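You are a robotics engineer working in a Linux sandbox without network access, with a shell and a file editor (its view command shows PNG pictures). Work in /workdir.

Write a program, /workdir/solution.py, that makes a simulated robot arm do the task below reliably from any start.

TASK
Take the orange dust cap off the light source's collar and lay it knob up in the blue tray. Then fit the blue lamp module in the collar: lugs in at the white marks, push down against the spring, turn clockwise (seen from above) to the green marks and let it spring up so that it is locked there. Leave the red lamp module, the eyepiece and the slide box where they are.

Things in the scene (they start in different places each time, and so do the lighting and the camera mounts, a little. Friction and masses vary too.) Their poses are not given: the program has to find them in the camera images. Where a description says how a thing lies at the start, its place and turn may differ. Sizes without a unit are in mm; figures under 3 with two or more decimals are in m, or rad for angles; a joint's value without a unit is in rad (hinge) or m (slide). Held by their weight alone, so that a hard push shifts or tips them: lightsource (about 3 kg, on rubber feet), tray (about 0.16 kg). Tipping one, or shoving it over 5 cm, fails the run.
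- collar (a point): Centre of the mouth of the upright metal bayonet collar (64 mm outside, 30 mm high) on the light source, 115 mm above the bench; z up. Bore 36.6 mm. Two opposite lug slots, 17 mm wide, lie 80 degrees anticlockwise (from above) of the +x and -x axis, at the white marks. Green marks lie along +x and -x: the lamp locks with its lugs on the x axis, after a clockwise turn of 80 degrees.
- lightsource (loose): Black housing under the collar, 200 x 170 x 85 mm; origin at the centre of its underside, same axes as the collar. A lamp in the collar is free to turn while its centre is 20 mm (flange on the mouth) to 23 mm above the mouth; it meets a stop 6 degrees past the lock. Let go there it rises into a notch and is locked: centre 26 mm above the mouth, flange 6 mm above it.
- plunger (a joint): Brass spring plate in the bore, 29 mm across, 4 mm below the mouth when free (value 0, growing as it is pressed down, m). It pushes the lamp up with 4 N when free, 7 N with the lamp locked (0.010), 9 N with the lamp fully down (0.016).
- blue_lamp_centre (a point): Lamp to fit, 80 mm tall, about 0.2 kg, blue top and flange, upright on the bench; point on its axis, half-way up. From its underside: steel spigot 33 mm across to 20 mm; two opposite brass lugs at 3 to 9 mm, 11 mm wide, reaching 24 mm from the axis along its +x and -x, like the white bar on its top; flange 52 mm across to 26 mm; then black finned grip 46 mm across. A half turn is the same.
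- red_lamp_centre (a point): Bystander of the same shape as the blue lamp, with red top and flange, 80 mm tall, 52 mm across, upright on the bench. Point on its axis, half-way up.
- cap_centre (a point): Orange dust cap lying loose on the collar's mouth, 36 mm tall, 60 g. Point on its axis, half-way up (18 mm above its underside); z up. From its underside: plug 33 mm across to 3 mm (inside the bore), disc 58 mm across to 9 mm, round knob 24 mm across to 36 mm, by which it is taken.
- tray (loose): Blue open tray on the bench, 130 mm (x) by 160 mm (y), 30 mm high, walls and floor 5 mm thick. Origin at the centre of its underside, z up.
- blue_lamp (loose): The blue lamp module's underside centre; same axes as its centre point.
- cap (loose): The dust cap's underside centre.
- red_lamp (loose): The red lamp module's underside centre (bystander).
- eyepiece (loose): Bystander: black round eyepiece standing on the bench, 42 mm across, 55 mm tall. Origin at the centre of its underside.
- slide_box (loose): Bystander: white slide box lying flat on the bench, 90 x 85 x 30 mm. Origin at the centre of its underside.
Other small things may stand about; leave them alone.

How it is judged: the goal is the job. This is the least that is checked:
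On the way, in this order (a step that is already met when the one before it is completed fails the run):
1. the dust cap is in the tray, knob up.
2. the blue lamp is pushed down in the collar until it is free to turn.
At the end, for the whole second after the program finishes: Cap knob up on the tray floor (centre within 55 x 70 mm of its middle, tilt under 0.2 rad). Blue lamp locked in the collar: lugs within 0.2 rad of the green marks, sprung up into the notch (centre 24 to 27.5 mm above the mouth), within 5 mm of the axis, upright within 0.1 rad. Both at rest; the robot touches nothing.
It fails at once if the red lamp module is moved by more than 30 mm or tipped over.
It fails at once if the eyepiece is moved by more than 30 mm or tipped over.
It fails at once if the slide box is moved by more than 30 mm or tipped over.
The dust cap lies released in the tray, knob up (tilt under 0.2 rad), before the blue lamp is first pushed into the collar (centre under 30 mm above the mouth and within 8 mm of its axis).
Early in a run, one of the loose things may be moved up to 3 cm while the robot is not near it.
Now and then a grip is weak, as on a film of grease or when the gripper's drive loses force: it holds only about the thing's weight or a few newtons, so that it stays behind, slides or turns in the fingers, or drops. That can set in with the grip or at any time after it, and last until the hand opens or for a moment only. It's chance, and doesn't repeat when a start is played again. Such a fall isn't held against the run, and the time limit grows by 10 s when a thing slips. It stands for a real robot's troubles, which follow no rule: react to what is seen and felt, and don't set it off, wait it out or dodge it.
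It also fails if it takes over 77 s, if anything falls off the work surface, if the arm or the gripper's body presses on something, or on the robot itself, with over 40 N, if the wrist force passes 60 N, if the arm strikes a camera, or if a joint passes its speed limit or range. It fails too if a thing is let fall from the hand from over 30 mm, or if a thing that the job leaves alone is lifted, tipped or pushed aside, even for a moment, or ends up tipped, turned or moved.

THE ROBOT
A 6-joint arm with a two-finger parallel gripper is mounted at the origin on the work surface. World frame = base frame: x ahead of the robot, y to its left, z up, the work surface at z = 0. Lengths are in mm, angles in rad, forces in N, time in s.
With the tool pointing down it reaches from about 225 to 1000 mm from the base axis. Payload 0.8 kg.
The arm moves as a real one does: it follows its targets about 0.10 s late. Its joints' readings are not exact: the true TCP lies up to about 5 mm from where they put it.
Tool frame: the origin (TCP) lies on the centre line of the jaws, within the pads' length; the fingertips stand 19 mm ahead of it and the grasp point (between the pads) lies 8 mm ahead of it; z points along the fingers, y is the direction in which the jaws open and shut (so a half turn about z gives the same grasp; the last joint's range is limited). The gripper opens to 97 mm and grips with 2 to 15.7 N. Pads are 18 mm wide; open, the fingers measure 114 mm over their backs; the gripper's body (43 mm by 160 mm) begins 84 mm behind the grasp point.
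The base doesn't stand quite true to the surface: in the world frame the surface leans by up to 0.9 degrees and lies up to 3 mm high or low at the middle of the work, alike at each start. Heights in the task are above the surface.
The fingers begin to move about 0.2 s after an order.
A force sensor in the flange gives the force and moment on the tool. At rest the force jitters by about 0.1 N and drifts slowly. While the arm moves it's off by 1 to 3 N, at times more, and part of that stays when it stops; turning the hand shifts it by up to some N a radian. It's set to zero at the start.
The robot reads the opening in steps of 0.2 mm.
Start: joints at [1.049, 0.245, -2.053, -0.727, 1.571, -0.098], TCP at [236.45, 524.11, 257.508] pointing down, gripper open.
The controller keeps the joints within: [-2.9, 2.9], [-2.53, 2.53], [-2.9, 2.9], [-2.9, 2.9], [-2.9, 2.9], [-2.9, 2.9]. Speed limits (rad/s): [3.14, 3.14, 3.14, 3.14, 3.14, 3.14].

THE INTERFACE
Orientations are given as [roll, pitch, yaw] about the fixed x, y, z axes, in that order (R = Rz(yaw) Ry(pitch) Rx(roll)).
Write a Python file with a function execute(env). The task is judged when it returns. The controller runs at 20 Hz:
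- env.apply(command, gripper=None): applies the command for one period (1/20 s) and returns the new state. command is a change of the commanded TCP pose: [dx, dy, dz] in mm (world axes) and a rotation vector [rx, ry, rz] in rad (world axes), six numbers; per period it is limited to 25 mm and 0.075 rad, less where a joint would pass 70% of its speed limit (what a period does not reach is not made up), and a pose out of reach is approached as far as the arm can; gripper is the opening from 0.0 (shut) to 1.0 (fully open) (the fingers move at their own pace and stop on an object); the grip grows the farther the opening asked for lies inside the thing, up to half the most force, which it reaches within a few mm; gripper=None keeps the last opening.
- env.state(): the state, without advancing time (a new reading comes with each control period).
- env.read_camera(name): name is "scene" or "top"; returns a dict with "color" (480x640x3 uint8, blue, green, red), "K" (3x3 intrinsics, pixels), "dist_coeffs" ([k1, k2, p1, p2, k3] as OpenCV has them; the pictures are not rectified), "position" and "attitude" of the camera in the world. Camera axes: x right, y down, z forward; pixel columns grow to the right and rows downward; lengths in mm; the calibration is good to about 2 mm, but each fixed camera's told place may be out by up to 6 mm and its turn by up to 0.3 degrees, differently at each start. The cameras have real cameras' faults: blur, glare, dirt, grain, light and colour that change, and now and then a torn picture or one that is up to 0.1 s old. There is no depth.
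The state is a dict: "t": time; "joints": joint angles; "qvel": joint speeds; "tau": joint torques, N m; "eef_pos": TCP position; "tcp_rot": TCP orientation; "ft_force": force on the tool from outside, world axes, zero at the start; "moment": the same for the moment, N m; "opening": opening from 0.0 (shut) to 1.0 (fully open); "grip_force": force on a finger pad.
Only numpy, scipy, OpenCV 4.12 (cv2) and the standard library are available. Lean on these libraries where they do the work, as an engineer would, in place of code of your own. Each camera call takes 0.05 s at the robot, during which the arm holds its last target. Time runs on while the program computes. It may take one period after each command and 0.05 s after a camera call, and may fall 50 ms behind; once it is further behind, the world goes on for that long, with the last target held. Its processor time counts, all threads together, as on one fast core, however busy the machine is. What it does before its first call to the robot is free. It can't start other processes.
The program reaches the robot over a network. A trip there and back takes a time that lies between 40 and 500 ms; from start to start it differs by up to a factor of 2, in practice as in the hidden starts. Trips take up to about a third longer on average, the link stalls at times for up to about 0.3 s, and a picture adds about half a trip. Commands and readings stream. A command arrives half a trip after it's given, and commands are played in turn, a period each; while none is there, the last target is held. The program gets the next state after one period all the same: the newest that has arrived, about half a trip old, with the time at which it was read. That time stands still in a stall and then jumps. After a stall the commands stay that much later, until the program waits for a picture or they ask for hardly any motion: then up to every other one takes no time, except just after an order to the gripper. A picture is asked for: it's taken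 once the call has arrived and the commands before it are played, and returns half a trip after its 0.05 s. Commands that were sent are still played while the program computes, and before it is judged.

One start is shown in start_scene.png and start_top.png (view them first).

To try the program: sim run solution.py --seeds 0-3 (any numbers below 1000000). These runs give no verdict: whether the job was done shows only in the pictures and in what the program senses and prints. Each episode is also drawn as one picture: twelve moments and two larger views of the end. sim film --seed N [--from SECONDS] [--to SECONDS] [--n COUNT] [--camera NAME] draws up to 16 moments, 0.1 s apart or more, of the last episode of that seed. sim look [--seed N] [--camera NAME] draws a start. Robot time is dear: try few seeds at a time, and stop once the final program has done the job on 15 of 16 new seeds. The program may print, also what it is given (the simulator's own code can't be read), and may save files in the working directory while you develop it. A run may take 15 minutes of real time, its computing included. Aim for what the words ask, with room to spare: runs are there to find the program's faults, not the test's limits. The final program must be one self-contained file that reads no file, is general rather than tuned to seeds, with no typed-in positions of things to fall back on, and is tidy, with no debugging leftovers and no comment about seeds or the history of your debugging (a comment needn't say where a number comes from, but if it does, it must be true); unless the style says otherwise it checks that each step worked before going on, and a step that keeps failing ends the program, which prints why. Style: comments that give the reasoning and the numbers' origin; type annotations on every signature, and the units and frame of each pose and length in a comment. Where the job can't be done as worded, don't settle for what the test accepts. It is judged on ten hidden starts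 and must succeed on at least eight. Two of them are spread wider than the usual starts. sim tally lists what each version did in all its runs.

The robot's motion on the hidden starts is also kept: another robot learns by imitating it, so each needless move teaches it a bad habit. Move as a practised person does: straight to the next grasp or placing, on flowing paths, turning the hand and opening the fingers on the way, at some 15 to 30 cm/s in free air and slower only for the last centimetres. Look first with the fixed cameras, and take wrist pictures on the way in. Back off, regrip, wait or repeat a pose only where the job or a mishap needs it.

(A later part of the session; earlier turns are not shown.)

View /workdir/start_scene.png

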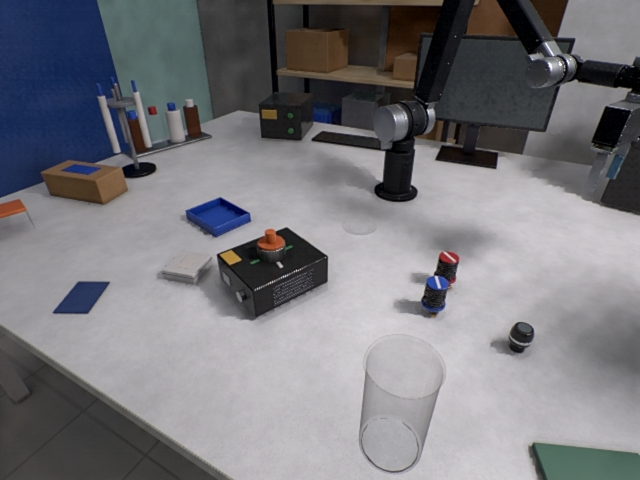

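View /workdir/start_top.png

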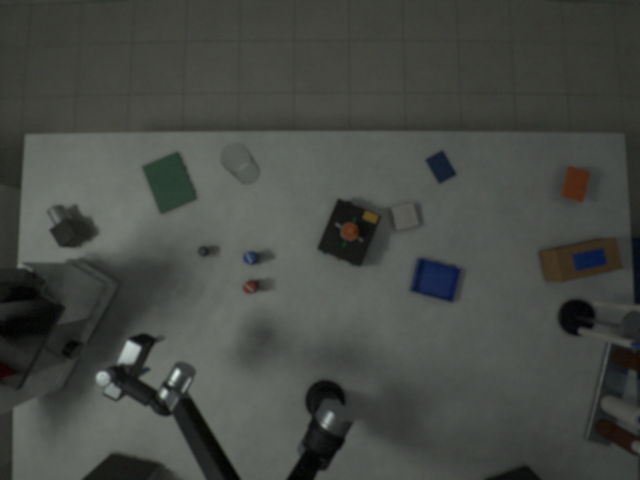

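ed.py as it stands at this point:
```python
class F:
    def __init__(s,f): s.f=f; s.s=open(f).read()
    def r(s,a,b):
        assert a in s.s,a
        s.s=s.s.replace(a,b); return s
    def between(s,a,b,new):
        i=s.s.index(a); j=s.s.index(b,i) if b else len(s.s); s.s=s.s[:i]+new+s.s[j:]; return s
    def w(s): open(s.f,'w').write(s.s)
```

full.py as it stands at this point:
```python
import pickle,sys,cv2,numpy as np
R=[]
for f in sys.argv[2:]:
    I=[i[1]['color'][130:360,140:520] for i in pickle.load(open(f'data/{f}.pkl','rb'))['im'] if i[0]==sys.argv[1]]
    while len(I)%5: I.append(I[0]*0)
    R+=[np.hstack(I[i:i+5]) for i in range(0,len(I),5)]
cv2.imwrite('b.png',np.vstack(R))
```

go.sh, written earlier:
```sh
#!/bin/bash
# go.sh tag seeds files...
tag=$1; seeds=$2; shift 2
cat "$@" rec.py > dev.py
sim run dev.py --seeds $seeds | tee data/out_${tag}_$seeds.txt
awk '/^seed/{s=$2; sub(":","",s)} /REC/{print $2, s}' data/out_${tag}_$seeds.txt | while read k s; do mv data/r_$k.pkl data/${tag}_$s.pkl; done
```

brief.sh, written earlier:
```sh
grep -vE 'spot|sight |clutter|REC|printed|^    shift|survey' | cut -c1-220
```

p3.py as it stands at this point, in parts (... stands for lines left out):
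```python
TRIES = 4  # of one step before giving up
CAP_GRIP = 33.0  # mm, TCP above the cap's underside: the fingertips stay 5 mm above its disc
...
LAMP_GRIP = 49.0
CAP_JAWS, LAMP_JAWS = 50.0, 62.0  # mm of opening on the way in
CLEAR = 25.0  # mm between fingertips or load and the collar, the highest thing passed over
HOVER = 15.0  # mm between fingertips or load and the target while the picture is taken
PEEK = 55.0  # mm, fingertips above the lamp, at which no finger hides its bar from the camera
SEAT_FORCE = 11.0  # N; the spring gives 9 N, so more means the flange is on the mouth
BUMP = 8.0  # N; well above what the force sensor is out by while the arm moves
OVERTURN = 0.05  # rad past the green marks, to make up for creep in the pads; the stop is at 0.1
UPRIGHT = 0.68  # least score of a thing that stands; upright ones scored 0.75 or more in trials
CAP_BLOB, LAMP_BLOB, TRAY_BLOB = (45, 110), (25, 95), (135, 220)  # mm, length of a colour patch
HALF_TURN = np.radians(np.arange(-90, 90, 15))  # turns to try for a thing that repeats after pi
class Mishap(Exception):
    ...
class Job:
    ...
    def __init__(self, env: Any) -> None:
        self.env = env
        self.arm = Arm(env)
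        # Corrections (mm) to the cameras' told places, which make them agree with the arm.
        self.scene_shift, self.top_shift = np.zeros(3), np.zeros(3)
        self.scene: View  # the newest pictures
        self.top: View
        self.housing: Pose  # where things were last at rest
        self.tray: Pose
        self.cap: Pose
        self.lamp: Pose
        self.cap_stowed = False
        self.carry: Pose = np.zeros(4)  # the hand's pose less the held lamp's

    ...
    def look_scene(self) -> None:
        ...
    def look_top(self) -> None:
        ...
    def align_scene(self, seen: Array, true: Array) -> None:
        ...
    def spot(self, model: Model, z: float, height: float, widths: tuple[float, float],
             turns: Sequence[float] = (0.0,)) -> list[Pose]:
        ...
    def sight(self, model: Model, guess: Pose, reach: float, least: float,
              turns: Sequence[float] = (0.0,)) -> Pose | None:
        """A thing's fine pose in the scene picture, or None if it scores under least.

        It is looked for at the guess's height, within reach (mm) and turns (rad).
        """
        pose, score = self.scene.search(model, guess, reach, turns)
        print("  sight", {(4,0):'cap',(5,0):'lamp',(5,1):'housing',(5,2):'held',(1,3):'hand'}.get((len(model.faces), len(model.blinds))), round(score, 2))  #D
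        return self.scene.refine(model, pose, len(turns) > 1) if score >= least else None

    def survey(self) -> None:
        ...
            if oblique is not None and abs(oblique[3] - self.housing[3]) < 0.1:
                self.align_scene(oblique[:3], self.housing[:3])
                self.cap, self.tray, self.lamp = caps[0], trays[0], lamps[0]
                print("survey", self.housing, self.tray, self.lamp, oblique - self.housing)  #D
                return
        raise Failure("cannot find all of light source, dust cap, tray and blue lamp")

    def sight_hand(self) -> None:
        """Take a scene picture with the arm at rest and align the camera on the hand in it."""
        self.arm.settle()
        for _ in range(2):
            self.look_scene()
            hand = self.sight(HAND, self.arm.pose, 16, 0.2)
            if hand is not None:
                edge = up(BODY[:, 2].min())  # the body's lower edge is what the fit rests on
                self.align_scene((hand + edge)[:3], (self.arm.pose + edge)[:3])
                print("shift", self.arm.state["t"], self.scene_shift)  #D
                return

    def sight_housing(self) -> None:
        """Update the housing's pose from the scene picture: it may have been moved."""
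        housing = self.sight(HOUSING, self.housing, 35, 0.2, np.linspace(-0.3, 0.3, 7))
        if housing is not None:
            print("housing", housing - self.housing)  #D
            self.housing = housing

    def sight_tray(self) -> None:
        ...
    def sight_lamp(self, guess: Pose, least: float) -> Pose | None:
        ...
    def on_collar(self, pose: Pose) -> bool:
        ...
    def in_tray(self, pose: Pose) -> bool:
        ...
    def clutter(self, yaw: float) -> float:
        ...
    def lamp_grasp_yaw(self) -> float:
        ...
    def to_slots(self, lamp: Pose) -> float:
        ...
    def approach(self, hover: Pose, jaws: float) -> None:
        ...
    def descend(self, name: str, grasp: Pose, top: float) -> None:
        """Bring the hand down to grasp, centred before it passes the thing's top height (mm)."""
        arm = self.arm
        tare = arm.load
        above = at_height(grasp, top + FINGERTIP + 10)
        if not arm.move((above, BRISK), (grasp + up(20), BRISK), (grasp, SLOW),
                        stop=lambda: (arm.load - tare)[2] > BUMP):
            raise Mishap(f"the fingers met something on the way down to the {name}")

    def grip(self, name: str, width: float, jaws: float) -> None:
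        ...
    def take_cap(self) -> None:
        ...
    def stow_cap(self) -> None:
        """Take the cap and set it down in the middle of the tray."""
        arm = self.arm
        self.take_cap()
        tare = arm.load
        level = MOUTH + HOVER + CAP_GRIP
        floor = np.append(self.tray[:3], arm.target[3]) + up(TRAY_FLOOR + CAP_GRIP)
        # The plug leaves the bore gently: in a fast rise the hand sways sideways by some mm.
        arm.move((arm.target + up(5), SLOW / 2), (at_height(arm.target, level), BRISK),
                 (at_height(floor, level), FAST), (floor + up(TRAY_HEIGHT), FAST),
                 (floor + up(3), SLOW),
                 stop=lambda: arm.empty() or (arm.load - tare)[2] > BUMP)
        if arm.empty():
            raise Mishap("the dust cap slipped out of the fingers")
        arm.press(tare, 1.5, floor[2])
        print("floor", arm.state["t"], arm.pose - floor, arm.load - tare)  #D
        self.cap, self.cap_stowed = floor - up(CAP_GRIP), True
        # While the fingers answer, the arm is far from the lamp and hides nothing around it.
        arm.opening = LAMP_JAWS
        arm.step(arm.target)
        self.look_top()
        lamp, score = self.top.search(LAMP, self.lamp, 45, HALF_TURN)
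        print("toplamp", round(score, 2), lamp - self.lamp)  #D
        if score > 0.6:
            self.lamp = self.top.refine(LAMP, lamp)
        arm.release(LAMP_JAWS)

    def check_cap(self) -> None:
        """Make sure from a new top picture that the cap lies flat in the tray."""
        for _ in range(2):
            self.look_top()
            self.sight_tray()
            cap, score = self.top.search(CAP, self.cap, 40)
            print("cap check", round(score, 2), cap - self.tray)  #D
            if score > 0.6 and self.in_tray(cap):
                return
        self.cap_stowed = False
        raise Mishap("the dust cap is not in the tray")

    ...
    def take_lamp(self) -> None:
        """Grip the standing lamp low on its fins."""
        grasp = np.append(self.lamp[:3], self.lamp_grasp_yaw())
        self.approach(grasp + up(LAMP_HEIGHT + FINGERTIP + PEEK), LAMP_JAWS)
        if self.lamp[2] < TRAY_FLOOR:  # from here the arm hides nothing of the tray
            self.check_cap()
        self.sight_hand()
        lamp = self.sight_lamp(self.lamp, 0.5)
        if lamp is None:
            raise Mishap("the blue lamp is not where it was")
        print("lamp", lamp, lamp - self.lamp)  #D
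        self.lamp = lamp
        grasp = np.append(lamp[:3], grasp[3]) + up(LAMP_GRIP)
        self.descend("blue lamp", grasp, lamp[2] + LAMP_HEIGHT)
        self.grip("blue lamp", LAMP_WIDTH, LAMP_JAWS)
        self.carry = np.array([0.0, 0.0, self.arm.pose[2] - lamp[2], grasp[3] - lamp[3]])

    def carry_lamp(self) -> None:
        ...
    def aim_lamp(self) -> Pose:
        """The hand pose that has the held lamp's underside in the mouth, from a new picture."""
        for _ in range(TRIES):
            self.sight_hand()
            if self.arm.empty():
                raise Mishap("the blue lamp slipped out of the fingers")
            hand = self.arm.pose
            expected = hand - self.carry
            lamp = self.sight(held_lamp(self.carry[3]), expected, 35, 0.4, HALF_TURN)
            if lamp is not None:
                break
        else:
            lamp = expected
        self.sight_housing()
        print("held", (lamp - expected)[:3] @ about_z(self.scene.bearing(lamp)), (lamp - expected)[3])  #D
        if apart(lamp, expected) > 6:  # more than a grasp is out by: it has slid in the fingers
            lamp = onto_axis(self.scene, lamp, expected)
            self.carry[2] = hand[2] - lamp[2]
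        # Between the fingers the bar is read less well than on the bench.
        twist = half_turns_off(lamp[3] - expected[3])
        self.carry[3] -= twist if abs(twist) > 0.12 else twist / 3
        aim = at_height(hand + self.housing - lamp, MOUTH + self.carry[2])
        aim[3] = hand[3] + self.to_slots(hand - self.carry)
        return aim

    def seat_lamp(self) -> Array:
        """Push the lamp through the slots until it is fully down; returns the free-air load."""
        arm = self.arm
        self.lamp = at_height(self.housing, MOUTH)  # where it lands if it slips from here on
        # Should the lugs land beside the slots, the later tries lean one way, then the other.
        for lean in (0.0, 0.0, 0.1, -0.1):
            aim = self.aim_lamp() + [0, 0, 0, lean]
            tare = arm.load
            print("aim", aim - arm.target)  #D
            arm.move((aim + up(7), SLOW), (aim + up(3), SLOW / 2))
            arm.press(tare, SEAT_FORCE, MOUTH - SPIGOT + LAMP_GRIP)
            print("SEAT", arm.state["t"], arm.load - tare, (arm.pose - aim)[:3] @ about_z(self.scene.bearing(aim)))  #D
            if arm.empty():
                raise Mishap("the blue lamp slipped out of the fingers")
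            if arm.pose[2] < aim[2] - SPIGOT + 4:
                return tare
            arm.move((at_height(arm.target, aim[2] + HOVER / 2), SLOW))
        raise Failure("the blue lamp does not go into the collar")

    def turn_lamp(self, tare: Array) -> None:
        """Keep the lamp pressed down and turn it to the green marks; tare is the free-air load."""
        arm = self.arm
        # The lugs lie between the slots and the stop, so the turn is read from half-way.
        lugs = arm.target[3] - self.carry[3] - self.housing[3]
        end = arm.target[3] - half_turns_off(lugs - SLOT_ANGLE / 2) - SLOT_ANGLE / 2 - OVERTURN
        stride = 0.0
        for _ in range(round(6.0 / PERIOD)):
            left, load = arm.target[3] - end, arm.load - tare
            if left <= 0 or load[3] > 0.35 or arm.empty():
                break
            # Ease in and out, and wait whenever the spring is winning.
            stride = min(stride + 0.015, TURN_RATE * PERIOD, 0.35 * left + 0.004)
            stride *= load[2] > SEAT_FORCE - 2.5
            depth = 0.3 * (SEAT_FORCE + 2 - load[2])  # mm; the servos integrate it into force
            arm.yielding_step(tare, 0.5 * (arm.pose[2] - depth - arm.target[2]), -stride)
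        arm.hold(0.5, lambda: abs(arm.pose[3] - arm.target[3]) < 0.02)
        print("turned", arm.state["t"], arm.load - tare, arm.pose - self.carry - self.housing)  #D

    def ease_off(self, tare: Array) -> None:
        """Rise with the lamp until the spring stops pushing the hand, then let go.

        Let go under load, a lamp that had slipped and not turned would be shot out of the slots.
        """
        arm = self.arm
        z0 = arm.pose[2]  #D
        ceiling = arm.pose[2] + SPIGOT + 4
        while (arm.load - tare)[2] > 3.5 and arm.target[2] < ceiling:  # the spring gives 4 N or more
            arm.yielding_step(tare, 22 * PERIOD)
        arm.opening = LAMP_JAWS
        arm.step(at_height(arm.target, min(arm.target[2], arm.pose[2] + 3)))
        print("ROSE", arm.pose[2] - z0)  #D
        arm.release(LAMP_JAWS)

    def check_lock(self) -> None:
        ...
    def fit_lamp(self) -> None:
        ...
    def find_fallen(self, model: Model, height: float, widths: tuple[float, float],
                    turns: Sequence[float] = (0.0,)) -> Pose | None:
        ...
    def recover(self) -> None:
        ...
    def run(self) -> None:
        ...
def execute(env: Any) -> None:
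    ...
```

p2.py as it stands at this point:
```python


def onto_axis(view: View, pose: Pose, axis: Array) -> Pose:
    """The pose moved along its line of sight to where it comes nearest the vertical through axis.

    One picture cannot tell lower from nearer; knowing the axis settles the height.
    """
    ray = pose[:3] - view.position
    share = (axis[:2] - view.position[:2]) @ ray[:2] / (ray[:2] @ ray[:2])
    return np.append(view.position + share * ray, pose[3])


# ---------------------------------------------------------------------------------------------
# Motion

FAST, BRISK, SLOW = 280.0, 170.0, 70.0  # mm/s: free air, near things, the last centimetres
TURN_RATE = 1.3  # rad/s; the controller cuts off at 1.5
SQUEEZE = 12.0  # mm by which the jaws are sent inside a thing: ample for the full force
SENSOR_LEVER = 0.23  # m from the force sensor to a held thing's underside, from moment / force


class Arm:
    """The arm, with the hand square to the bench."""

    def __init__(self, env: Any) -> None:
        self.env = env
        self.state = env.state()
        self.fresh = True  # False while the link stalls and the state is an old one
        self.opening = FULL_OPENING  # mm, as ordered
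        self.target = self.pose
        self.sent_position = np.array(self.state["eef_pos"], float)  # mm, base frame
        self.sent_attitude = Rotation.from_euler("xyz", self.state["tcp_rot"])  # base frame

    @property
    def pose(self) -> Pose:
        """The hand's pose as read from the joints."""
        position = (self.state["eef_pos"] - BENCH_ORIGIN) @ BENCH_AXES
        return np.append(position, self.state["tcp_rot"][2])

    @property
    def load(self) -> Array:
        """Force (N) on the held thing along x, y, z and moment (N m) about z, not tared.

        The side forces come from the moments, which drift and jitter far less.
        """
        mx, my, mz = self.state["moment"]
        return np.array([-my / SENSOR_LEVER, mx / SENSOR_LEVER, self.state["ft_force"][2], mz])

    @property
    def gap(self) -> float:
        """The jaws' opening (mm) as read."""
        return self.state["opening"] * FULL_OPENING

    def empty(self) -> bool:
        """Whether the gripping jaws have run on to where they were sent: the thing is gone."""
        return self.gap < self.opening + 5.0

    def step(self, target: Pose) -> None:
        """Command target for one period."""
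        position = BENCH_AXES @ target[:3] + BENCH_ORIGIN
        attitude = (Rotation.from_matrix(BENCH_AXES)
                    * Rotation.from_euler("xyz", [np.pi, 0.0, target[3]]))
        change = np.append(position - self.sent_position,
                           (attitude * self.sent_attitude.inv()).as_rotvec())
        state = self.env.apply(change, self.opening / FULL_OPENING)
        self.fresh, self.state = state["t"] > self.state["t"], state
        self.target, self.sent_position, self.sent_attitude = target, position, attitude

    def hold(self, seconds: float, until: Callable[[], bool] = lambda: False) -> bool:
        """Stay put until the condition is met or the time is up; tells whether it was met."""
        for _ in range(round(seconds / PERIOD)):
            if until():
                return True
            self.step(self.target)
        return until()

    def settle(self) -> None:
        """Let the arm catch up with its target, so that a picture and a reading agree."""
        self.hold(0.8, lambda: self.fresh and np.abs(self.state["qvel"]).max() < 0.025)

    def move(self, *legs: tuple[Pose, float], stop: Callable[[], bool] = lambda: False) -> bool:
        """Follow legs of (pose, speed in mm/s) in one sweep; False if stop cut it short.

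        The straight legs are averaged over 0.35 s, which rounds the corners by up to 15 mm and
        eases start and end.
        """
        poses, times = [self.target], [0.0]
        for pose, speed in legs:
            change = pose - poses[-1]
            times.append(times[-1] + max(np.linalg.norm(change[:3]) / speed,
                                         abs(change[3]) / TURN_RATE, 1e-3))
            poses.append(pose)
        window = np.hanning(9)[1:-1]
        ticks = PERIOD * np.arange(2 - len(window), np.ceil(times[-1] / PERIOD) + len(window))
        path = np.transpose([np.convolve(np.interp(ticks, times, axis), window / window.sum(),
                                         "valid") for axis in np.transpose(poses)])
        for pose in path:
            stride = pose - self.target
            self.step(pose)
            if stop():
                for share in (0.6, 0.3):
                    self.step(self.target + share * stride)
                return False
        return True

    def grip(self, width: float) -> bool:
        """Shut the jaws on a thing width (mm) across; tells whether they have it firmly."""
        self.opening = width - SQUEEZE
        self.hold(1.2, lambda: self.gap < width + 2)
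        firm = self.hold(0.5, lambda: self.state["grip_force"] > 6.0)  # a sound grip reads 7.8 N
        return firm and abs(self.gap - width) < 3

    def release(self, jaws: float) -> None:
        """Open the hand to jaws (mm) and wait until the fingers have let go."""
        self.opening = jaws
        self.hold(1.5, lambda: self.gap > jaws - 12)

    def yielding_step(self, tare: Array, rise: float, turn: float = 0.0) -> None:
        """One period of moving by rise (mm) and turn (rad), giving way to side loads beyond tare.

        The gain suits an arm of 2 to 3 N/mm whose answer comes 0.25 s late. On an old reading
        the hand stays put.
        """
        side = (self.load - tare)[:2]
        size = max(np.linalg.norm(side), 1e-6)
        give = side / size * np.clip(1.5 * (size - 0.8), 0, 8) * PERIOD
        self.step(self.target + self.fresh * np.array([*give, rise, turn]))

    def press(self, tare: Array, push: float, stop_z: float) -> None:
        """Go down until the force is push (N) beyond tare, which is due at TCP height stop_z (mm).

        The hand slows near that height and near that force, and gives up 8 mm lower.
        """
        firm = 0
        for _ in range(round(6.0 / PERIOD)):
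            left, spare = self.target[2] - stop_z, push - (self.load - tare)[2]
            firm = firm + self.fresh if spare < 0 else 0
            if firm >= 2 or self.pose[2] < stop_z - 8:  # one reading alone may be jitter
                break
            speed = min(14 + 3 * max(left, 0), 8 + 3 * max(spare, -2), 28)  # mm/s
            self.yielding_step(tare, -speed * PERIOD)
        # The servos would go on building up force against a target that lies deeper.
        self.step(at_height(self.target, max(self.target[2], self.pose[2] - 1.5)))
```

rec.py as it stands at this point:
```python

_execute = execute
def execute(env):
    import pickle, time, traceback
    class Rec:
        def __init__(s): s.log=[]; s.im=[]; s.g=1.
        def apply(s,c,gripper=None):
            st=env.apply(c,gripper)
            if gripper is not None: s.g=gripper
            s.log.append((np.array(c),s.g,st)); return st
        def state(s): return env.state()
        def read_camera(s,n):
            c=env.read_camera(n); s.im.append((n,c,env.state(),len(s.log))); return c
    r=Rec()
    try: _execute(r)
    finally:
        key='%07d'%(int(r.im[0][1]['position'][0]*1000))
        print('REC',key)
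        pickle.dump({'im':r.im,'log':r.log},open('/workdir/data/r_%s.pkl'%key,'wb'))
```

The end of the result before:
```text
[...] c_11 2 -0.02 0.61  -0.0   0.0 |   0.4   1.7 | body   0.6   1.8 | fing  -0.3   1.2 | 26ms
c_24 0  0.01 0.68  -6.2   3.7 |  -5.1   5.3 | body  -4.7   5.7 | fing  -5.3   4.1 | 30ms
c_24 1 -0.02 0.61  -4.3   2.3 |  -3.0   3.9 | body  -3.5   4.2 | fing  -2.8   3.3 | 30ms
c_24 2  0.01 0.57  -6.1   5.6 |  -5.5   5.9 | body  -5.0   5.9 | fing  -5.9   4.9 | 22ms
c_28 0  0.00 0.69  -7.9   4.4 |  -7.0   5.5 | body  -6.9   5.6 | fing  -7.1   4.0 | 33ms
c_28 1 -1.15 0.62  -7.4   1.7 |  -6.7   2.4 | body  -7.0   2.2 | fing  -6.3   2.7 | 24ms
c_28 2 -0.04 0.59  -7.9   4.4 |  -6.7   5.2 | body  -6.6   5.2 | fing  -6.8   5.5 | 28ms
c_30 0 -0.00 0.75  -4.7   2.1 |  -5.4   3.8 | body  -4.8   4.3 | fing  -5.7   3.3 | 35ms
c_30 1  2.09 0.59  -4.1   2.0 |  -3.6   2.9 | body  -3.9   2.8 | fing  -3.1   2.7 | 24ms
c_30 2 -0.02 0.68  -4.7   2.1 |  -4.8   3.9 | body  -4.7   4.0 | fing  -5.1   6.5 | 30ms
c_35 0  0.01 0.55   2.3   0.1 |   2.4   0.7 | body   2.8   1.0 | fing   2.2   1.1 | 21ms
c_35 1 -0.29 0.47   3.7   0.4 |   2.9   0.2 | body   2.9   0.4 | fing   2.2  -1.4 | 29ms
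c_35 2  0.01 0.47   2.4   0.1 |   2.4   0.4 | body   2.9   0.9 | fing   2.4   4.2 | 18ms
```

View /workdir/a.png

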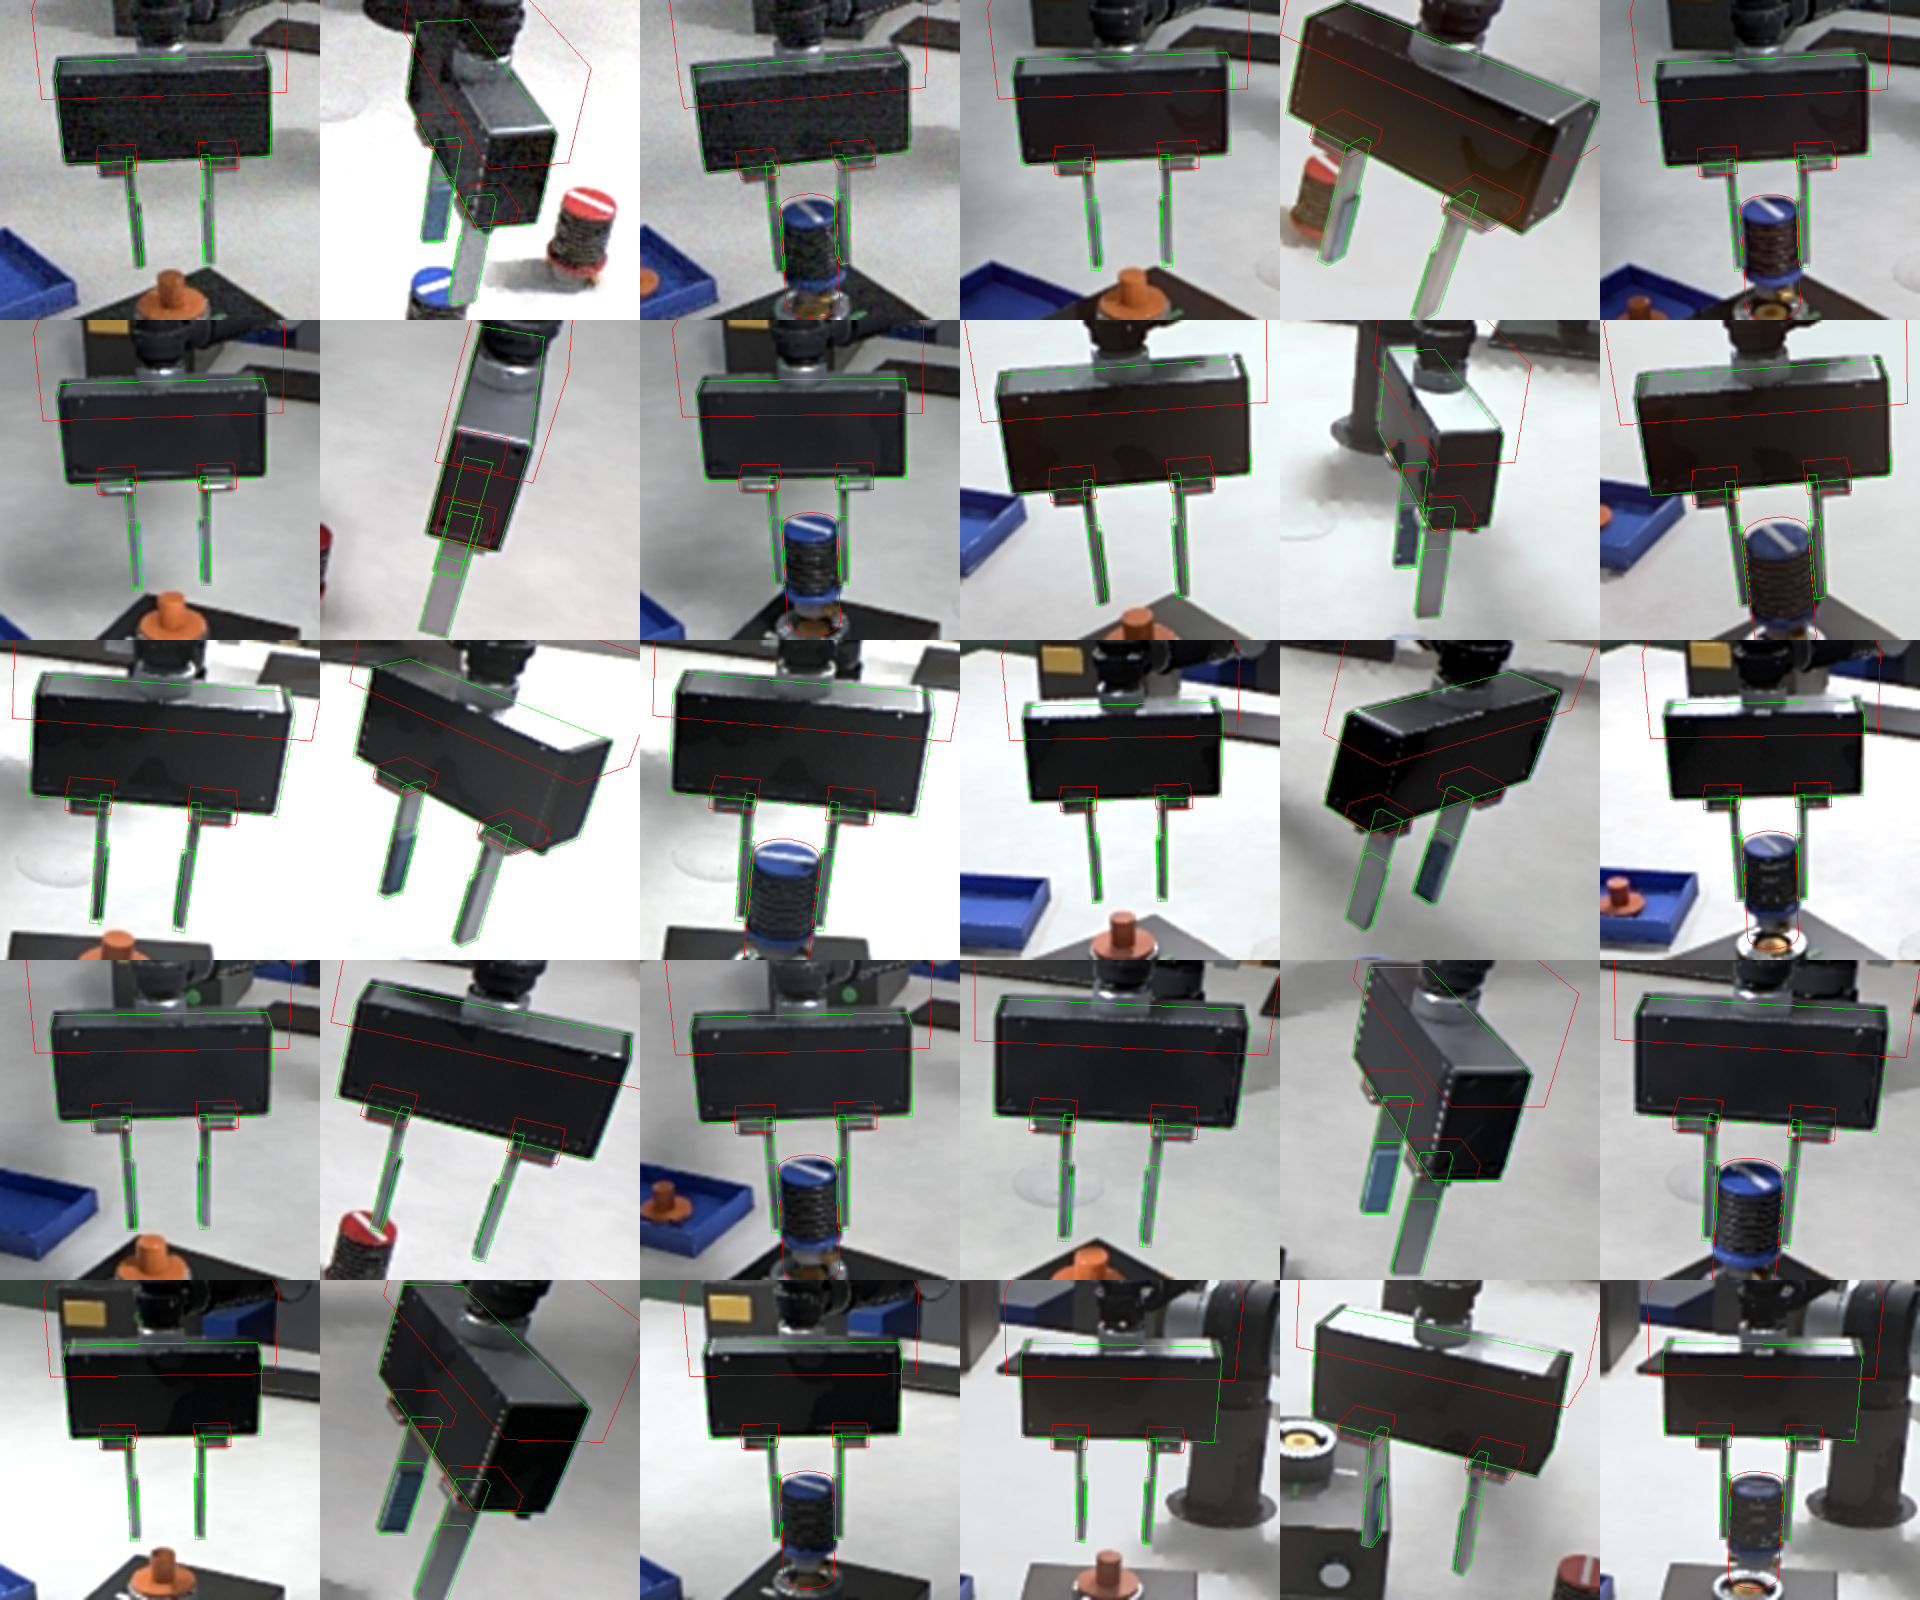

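```bash
cd /workdir; python3 - <<'E'
from ed import F
f=F('p3.py')
f.between("    def sight_hand(","    def sight_housing(",'''    def sight_hand(self, loaded: bool = False) -> None:
        """Take a scene picture with the arm at rest and align the camera on the hand in it."""
        arm = self.arm
        arm.settle()
        for _ in range(2):  # a picture may be torn; after two, the last alignment has to serve
            self.look_scene()
            hand = self.sight(hand_model(arm.gap, loaded), arm.pose, 16, 0.3)
            if hand is not None:
                middle = up(70)  # of the edges that the fit rests on
                self.align_scene((hand + middle)[:3], (arm.pose + middle)[:3])
                print("shift", self.arm.state["t"], self.scene_shift)  #D
                return

''')
f.r("(1,3):'hand'","(5,3):'hand',(5,4):'hand'")
f.r("""        if apart(lamp, expected) > 6:  # more than a grasp is out by: it has slid in the fingers
""","""        # A lamp that seems nearer than a grasp can be out by has slid down in the fingers.
        if ((lamp - expected)[:3] @ about_z(self.scene.bearing(lamp)))[0] > 5:
""")
f.between("    def seat_lamp(","    def turn_lamp(",'''    def seat_lamp(self) -> Array:
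        """Push the lamp through the slots until it is fully down; returns the free-air load."""
        arm = self.arm
        self.lamp = at_height(self.housing, MOUTH)  # where it lands if it slips from here on
        sight_line = about_z(self.scene.bearing(self.housing))[:, 0]
        # Later tries vary what the picture tells worst: distance (mm) and the lugs' turn (rad).
        for nearer, turn in ((0.0, 0.0), (2.5, 0.06), (-2.5, -0.06)):
            aim = self.aim_lamp() + np.append(nearer * sight_line, turn)
            tare = arm.load
            print("aim", aim - arm.target)  #D
            arm.move((aim + up(7), SLOW), (aim + up(3), SLOW / 2))
            arm.press(tare, SEAT_FORCE, MOUTH - SPIGOT + LAMP_GRIP)
            print("SEAT", arm.state["t"], arm.load - tare, (arm.pose - aim)[:3] @ about_z(self.scene.bearing(aim)))  #D
            if arm.empty():
                raise Mishap("the blue lamp slipped out of the fingers")
            if arm.pose[2] < aim[2] - SPIGOT + 4:
                return tare
            arm.move((at_height(aim, arm.pose[2] + HOVER), SLOW))
        self.lamp = self.lamp_home
        self.set_down("blue lamp", self.lamp_home, self.carry[2])
        raise Mishap("the blue lamp would not go in as it was held")

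''')
f.r("""            # Ease in and out, and wait whenever the spring is winning.
            stride = min(stride + 0.015, TURN_RATE * PERIOD, 0.35 * left + 0.004)
            stride *= load[2] > SEAT_FORCE - 2.5
""","""            stride = min(stride + 0.015, TURN_RATE * PERIOD, 0.35 * left + 0.004)  # eased, rad
""")
f.between("            depth = 0.3 *","        arm.hold(0.5, lambda: abs","""            spare = SEAT_FORCE - load[2]  # N; follow the lamp down if it slides, yield if too hard
            sink = np.clip(2 * spare, 0, 12) + np.clip(0.5 * (spare + 3), -5, 0)  # mm/s
            arm.yielding_step(tare, -sink * PERIOD, -stride)
""")
f.between("        while (arm.load - tare)[2] > 3.5","        arm.opening = LAMP_JAWS","""        # The spring gives 4 to 9 N; slowly there, so as not to pull on the notch.
        while (push := (arm.load - tare)[2]) > 3.5 and arm.target[2] < ceiling:
            arm.yielding_step(tare, (25 if push > 9 else 14) * PERIOD)
""")
f.between("        tare = arm.load\n        level = MOUTH + HOVER + CAP_GRIP","        # While the fingers answer","""        self.set_down("dust cap", self.tray + up(TRAY_FLOOR), CAP_GRIP)
        self.cap, self.cap_stowed = self.tray + up(TRAY_FLOOR), True
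""")
f.r("    # The cap\n",'''    def set_down(self, name: str, place: Pose, grip: float) -> None:
        """Carry the held thing, whose underside is grip (mm) below the TCP, until it rests at place.

        It starts gently, as in a fast rise the hand sways by more than there is play in the bore.
        """
        arm = self.arm
        tare = arm.load
        level = MOUTH + HOVER + grip
        rest = np.append(place[:3], arm.target[3]) + up(grip)
        arm.move((arm.target + up(5), SLOW / 2), (at_height(arm.target, level), BRISK),
                 (at_height(rest, level), FAST), (rest + up(TRAY_HEIGHT), FAST),
                 (rest + up(2), SLOW), stop=lambda: arm.empty() or (arm.load - tare)[2] > BUMP)
        if arm.empty():
            raise Mishap(f"the {name} slipped out of the fingers")
        arm.press(tare, 1.5, rest[2])
        print("floor", arm.state["t"], arm.pose - rest, arm.load - tare)  #D

    # The cap
''')
f.r("""        self.lamp = lamp
        grasp =""","""        self.lamp = lamp
        if not self.on_collar(lamp):
            self.lamp_home = lamp
        grasp =""")
f.r("        self.cap_stowed = False\n        self.carry","        self.lamp_home: Pose  # a place that is known to have room for the lamp\n        self.cap_stowed = False\n        self.carry")
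f.w()
F('p2.py').r("8 + 3 * max(spare, -2)","5 + 4 * max(spare, -1)").w()
f=F('rec.py')
f.r("            st=env.apply(c,gripper)\n","""            if FAULT and abs(gripper*97-FAULT[0]+12)<1:
                s.n=getattr(s,'n',0)+1
                if FAULT[1]<s.n<=FAULT[2]: gripper=(FAULT[0]+FAULT[3])/97
            st=env.apply(c,gripper)
""").w()
E
echo "FAULT=None" > f0.py
i=0; for F in "24,10,24,3" "24,26,32,3" "46,30,37,3" "46,42,49,3" "46,100,140,0.5"; do i=$((i+1)); echo "FAULT=($F)" > f.py; ./go.sh f $((40+i)) p1.py p2.py p3.py f.py | bash brief.sh; done;  ./go.sh d 35 p1.py p2.py p3.py f0.py | bash brief.sh; python3 full.py scene f_42 f_43 f_44
```

View /workdir/b.png

```text
seed 41: ran (20.89 s, 0.22 s of it while the program computed)
  peaks (forces smoothed over 0.04 s; joint_speed as a share of its limit): {'wrist_N': 23.75, 'joint_speed': 0.32}
    housing [ 8.24 -4.24  0.    0.01]
    tray 0.85 [36.94 -7.72  0.    0.  ]
    floor 11.0583 [ -1.78 171.86  65.51  -0.  ] [-8.48  1.71 17.06  0.1 ]
    toplamp 0.95 [ 7.35 -3.62  0.    0.  ]
    tray 0.7 [ 0.  -3.7  0.   0. ]
    cap check 0.24 [ 25.83 -11.31   5.     0.  ]
    tray 0.7 [0. 0. 0. 0.]
    cap check 0.23 [ 22.14 -11.27   5.     0.  ]
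    At 13.3 s: the dust cap is not in the tray.
    housing [ 0.02  0.33  0.   -0.  ]
    fallen [(array([ 558.04, -139.91,    0.  ,    0.  ]), 0.11770660430192947), (array([ 562.89, -124.29,   85.  ,    0.  ]), 0.24207191169261932), (array([ 544.5 , -120.96,  115.  ,    0.  ]), 0.08734655380249023)]
    At 15.8 s: the dust cap is not seen standing upright anywhere.
    housing [ 0.05 -0.28  0.    0.  ]
    fallen [(array([ 558.04, -139.92,    0.  ,    1.57]), 0.11873919516801834), (array([ 560.54, -120.14,   85.  ,    1.57]), 0.24458444118499756), (array([ 550.04, -111.65,  115.  ,    1.57]), 0.13031794130802155)]
    At 17.0 s: the dust cap is not seen standing upright anywhere.
    housing [-0.04  0.27  0.   -0.  ]
    fallen [(array([ 558.04, -139.91,    0.  ,    0.  ]), 0.11866585910320282), (array([ 560.54, -120.13,   85.  ,    0.  ]), 0.24259909987449646), (array([ 551.94, -124.52,  115.  ,    0.  ]), 0.10369864851236343)]
    At 18.2 s: the dust cap is not seen standing upright anywhere.
    housing [ 0.04 -0.27  0.    0.  ]
    fallen [(array([ 558.04, -139.91,    0.  ,    0.  ]), 0.12034638226032257), (array([ 561.71, -122.21,   85.  ,    0.  ]), 0.2384471297264099), (array([ 561.23, -112.65,  115.  ,    0.  ]), 0.10291779041290283)]
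    At 19.3 s: the dust cap is not seen standing upright anywhere.
    Stopped: too many mishaps.
seed 41 drawn, picture: /workdir/pics/film_24_41.png
1 run
seed 42: ran (14.8 s, 0.17 s of it while the program computed)
  peaks (forces smoothed over 0.04 s; joint_speed as a share of its limit): {'wrist_N': 2.5, 'joint_speed': 0.28}
    housing [1.08 1.78 0.   0.  ]
    tray 0.42 [-26.25  10.84   0.     0.  ]
    At 6.6 s: the dust cap slipped out of the fingers.
    housing [-0.11  0.04  0.   -0.  ]
    fallen [(array([ 399.73, -219.54,    0.  ,    0.02]), 0.4568110704421997), (array([ 417.71, -201.75,   85.  ,    0.02]), 0.2455911785364151), (array([ 426.3 , -172.43,  115.  ,    0.02]), 0.15844175219535828)]
    At 10.0 s: the dust cap is not seen standing upright anywhere.
    housing [-0.02 -0.    0.   -0.  ]
    fallen [(array([ 399.73, -219.54,    0.  ,    0.02]), 0.456563264131546), (array([ 417.71, -201.75,   85.  ,    0.02]), 0.24769073724746704), (array([ 427.72, -174.67,  115.  ,    0.02]), 0.2532908618450165)]
    At 11.1 s: the dust cap is not seen standing upright anywhere.
    housing [ 0.01 -0.01  0.   -0.  ]
    fallen [(array([ 399.73, -219.54,    0.  ,    0.02]), 0.45718690752983093), (array([ 417.71, -201.75,   85.  ,    0.02]), 0.24520643055438995), (array([ 430.56, -179.16,  115.  ,    0.02]), 0.18545979261398315)]
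    At 12.2 s: the dust cap is not seen standing upright anywhere.
    housing [-0.02  0.01  0.   -0.  ]
    fallen [(array([ 399.73, -219.54,    0.  ,    0.02]), 0.4572521448135376), (array([ 417.71, -201.75,   85.  ,    0.02]), 0.24827940762043), (array([ 431.98, -181.4 ,  115.  ,    0.02]), 0.20414438843727112)]
    At 13.3 s: the dust cap is not seen standing upright anywhere.
    Stopped: too many mishaps.
seed 42 drawn, picture: /workdir/pics/film_25_42.png
1 run
seed 43: ran (22.81 s, 0.4 s of it while the program computed)
  peaks (forces smoothed over 0.04 s; joint_speed as a share of its limit): {'wrist_N': 7.94, 'joint_speed': 0.25}
    housing [ 5.3  -2.78  0.    0.01]
    tray 0.89 [  4.03 -22.3    0.     0.  ]
    floor 7.5917 [ 1.16 -0.2   1.42 -0.  ] [-0.04  1.65  7.31 -0.03]
    toplamp 0.93 [ 7.49 -3.55  0.    0.  ]
    tray 0.69 [0. 0. 0. 0.]
    cap check 0.93 [-0.06  3.7   5.    0.  ]
    lamp [594.26 246.3    0.    -0.14] [ 0.06  2.22  0.   -0.06]
    At 15.0 s: the blue lamp slipped out of the fingers.
    housing [ 2.1   1.99  0.   -0.  ]
    fallen []
    At 17.6 s: the blue lamp is not seen standing upright anywhere.
    housing [ 0.08 -0.12  0.    0.  ]
    fallen [(array([524.18,  81.86,  85.  ,   0.22]), 0.18041743338108063)]
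    At 18.7 s: the blue lamp is not seen standing upright anywhere.
    housing [ 0.01  0.01  0.   -0.  ]
    fallen [(array([527.61,  78.3 ,   0.  ,  -1.35]), 0.2274702489376068), (array([528.43,  72.14,  85.  ,  -1.35]), 0.164389505982399)]
    At 20.0 s: the blue lamp is not seen standing upright anywhere.
    housing [-0.    0.01  0.   -0.  ]
    fallen [(array([526.5 ,  80.43,   0.  ,  -1.35]), 0.22906093299388885), (array([529.48,  70.1 ,  85.  ,  -1.35]), 0.15879090130329132)]
    At 21.1 s: the blue lamp is not seen standing upright anywhere.
    Stopped: too many mishaps.
seed 43 drawn, picture: /workdir/pics/film_26_43.png
1 run
seed 44: ran (39.64 s, 0.44 s of it while the program computed)
  peaks (forces smoothed over 0.04 s; joint_speed as a share of its limit): {'wrist_N': 15.64, 'joint_speed': 0.42}
    housing [-1.95  0.04  0.    0.  ]
    tray 0.9 [-22.7  -10.38   0.     0.  ]
    floor 7.6417 [ 0.34  0.28 -3.93  0.  ] [ 0.14 -0.34  1.42  0.  ]
    toplamp 0.95 [0. 0. 0. 0.]
    tray 0.66 [0. 0. 0. 0.]
    cap check 0.96 [0.11 3.73 5.   0.  ]
    lamp [653.53 212.22   0.     1.93] [-0.4   1.83  0.   -0.01]
    housing [ 1.43  0.69  0.   -0.  ]
    held [44.46 -0.63  0.  ] 0.11015511830762792
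    aim [ 1.22  1.28 10.58 -0.04]
    SEAT 16.9917 [-1.9  -0.38 13.21  0.01] [ 5.7  -1.48 -6.75]
    housing [ 0.03 -0.    0.    0.  ]
    held [-15.79   0.07  -0.  ] -0.004168059890601761
    aim [17.48  5.56 -8.25  0.06]
    SEAT 19.6917 [-0.84  1.46 15.87  0.01] [ 6.16 -0.33 -8.39]
    housing [-0.04  0.06  0.   -0.  ]
    held [-18.32   0.38   0.  ] 0.007563664687636695
    aim [-2.26 -1.08 -6.61 -0.12]
    SEAT 22.0667 [-2.25  0.41 17.27 -0.  ] [ 3.96 -0.69 -9.52]
    floor 26.1667 [ 0.22  0.46 -8.54  0.  ] [-0.05  0.03  0.45  0.01]
    At 26.2 s: the blue lamp would not go in as it was held.
    housing [-0.15  0.03  0.   -0.  ]
    tray 0.66 [0. 0. 0. 0.]
    cap check 0.96 [0.11 3.73 5.   0.  ]
    lamp [652.17 212.81   0.     1.74] [ 0.01 -0.01  0.    0.  ]
    housing [ 0.01 -0.35  0.    0.  ]
    held [1.35 0.58 0.  ] 0.0012025234159411813
    aim [ -1.06  -1.36 -15.     0.  ]
    SEAT 34.6333 [-2.93  0.79 17.2   0.01] [  2.15  -0.4  -22.68]
    turned 36.1333 [ 0.54  0.91 14.71 -0.1 ] [-0.53 -0.95 90.97 -6.32]
    ROSE 6.276561056628793
    FINAL 38.2417 [-0.08  0.22  0.27 -0.05]
    Done: the cap is in the tray and the lamp is locked.
seed 44 drawn, picture: /workdir/pics/film_27_44.png
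1 run
seed 45: ran (24.66 s, 0.28 s of it while the program computed)
  peaks (forces smoothed over 0.04 s; joint_speed as a share of its limit): {'wrist_N': 21.0, 'joint_speed': 0.42}
    housing [-1.73  2.48  0.    0.01]
    tray 0.85 [-3.68  3.8   0.    0.  ]
    floor 8.6333 [ 1.1  -0.57  0.73 -0.  ] [-1.66  1.3  10.46 -0.01]
    toplamp 0.93 [-11.01 -26.05   0.     0.  ]
    tray 0.66 [-0.   -3.72  0.    0.  ]
    cap check 0.95 [3.67 3.64 5.   0.  ]
    lamp [455.53 189.37   0.    -0.4 ] [-0.56  2.96  0.   -0.04]
    housing [-0.27 -0.63  0.   -0.  ]
    held [2.35 0.43 0.  ] -0.017564963305950254
    aim [ -1.91  -2.35 -15.     0.  ]
    SEAT 19.1667 [-2.1   0.2  15.35 -0.03] [  1.59  -1.16 -25.3 ]
    turned 20.8167 [ 1.25  1.15 14.91 -0.1 ] [ 0.14 -1.77 89.5  -9.46]
    ROSE 6.482234298414284
    FINAL 23.2833 [ 0.8  -1.08  0.32  0.03]
    Done: the cap is in the tray and the lamp is locked.
seed 45 drawn, picture: /workdir/pics/film_28_45.png
1 run
seed 35: ran (21.02 s, 0.34 s of it while the program computed)
  peaks (forces smoothed over 0.04 s; joint_speed as a share of its limit): {'wrist_N': 15.62, 'joint_speed': 0.42}
    housing [ 2.31 -2.14  0.    0.01]
    tray 0.84 [ 3.67 -0.09  0.    0.  ]
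    floor 6.725 [ 0.91 -0.81  4.23 -0.  ] [-0.59  1.55  7.21 -0.01]
    toplamp 0.96 [-14.61  22.5    0.     0.  ]
    tray 0.63 [0. 0. 0. 0.]
    cap check 0.95 [0. 0. 5. 0.]
    lamp [626.86 197.95   0.     1.32] [-0.88  0.61  0.   -0.  ]
    housing [ 0.27 -0.01  0.   -0.  ]
    held [2.21 0.5  0.  ] 0.018486624099287585
    aim [ -1.57  -1.34 -15.    -0.01]
    SEAT 16.0583 [-2.7   1.29 16.34 -0.01] [  2.51  -0.83 -20.51]
    turned 17.55 [ 0.84  1.09 15.02 -0.02] [-0.22 -0.06 92.66 -6.32]
    ROSE 6.473584009163687
    FINAL 19.65 [-0.59  1.38 -1.34 -0.05]
    Done: the cap is in the tray and the lamp is locked.
seed 35 drawn, picture: /workdir/pics/film_29_35.png
1 run
```

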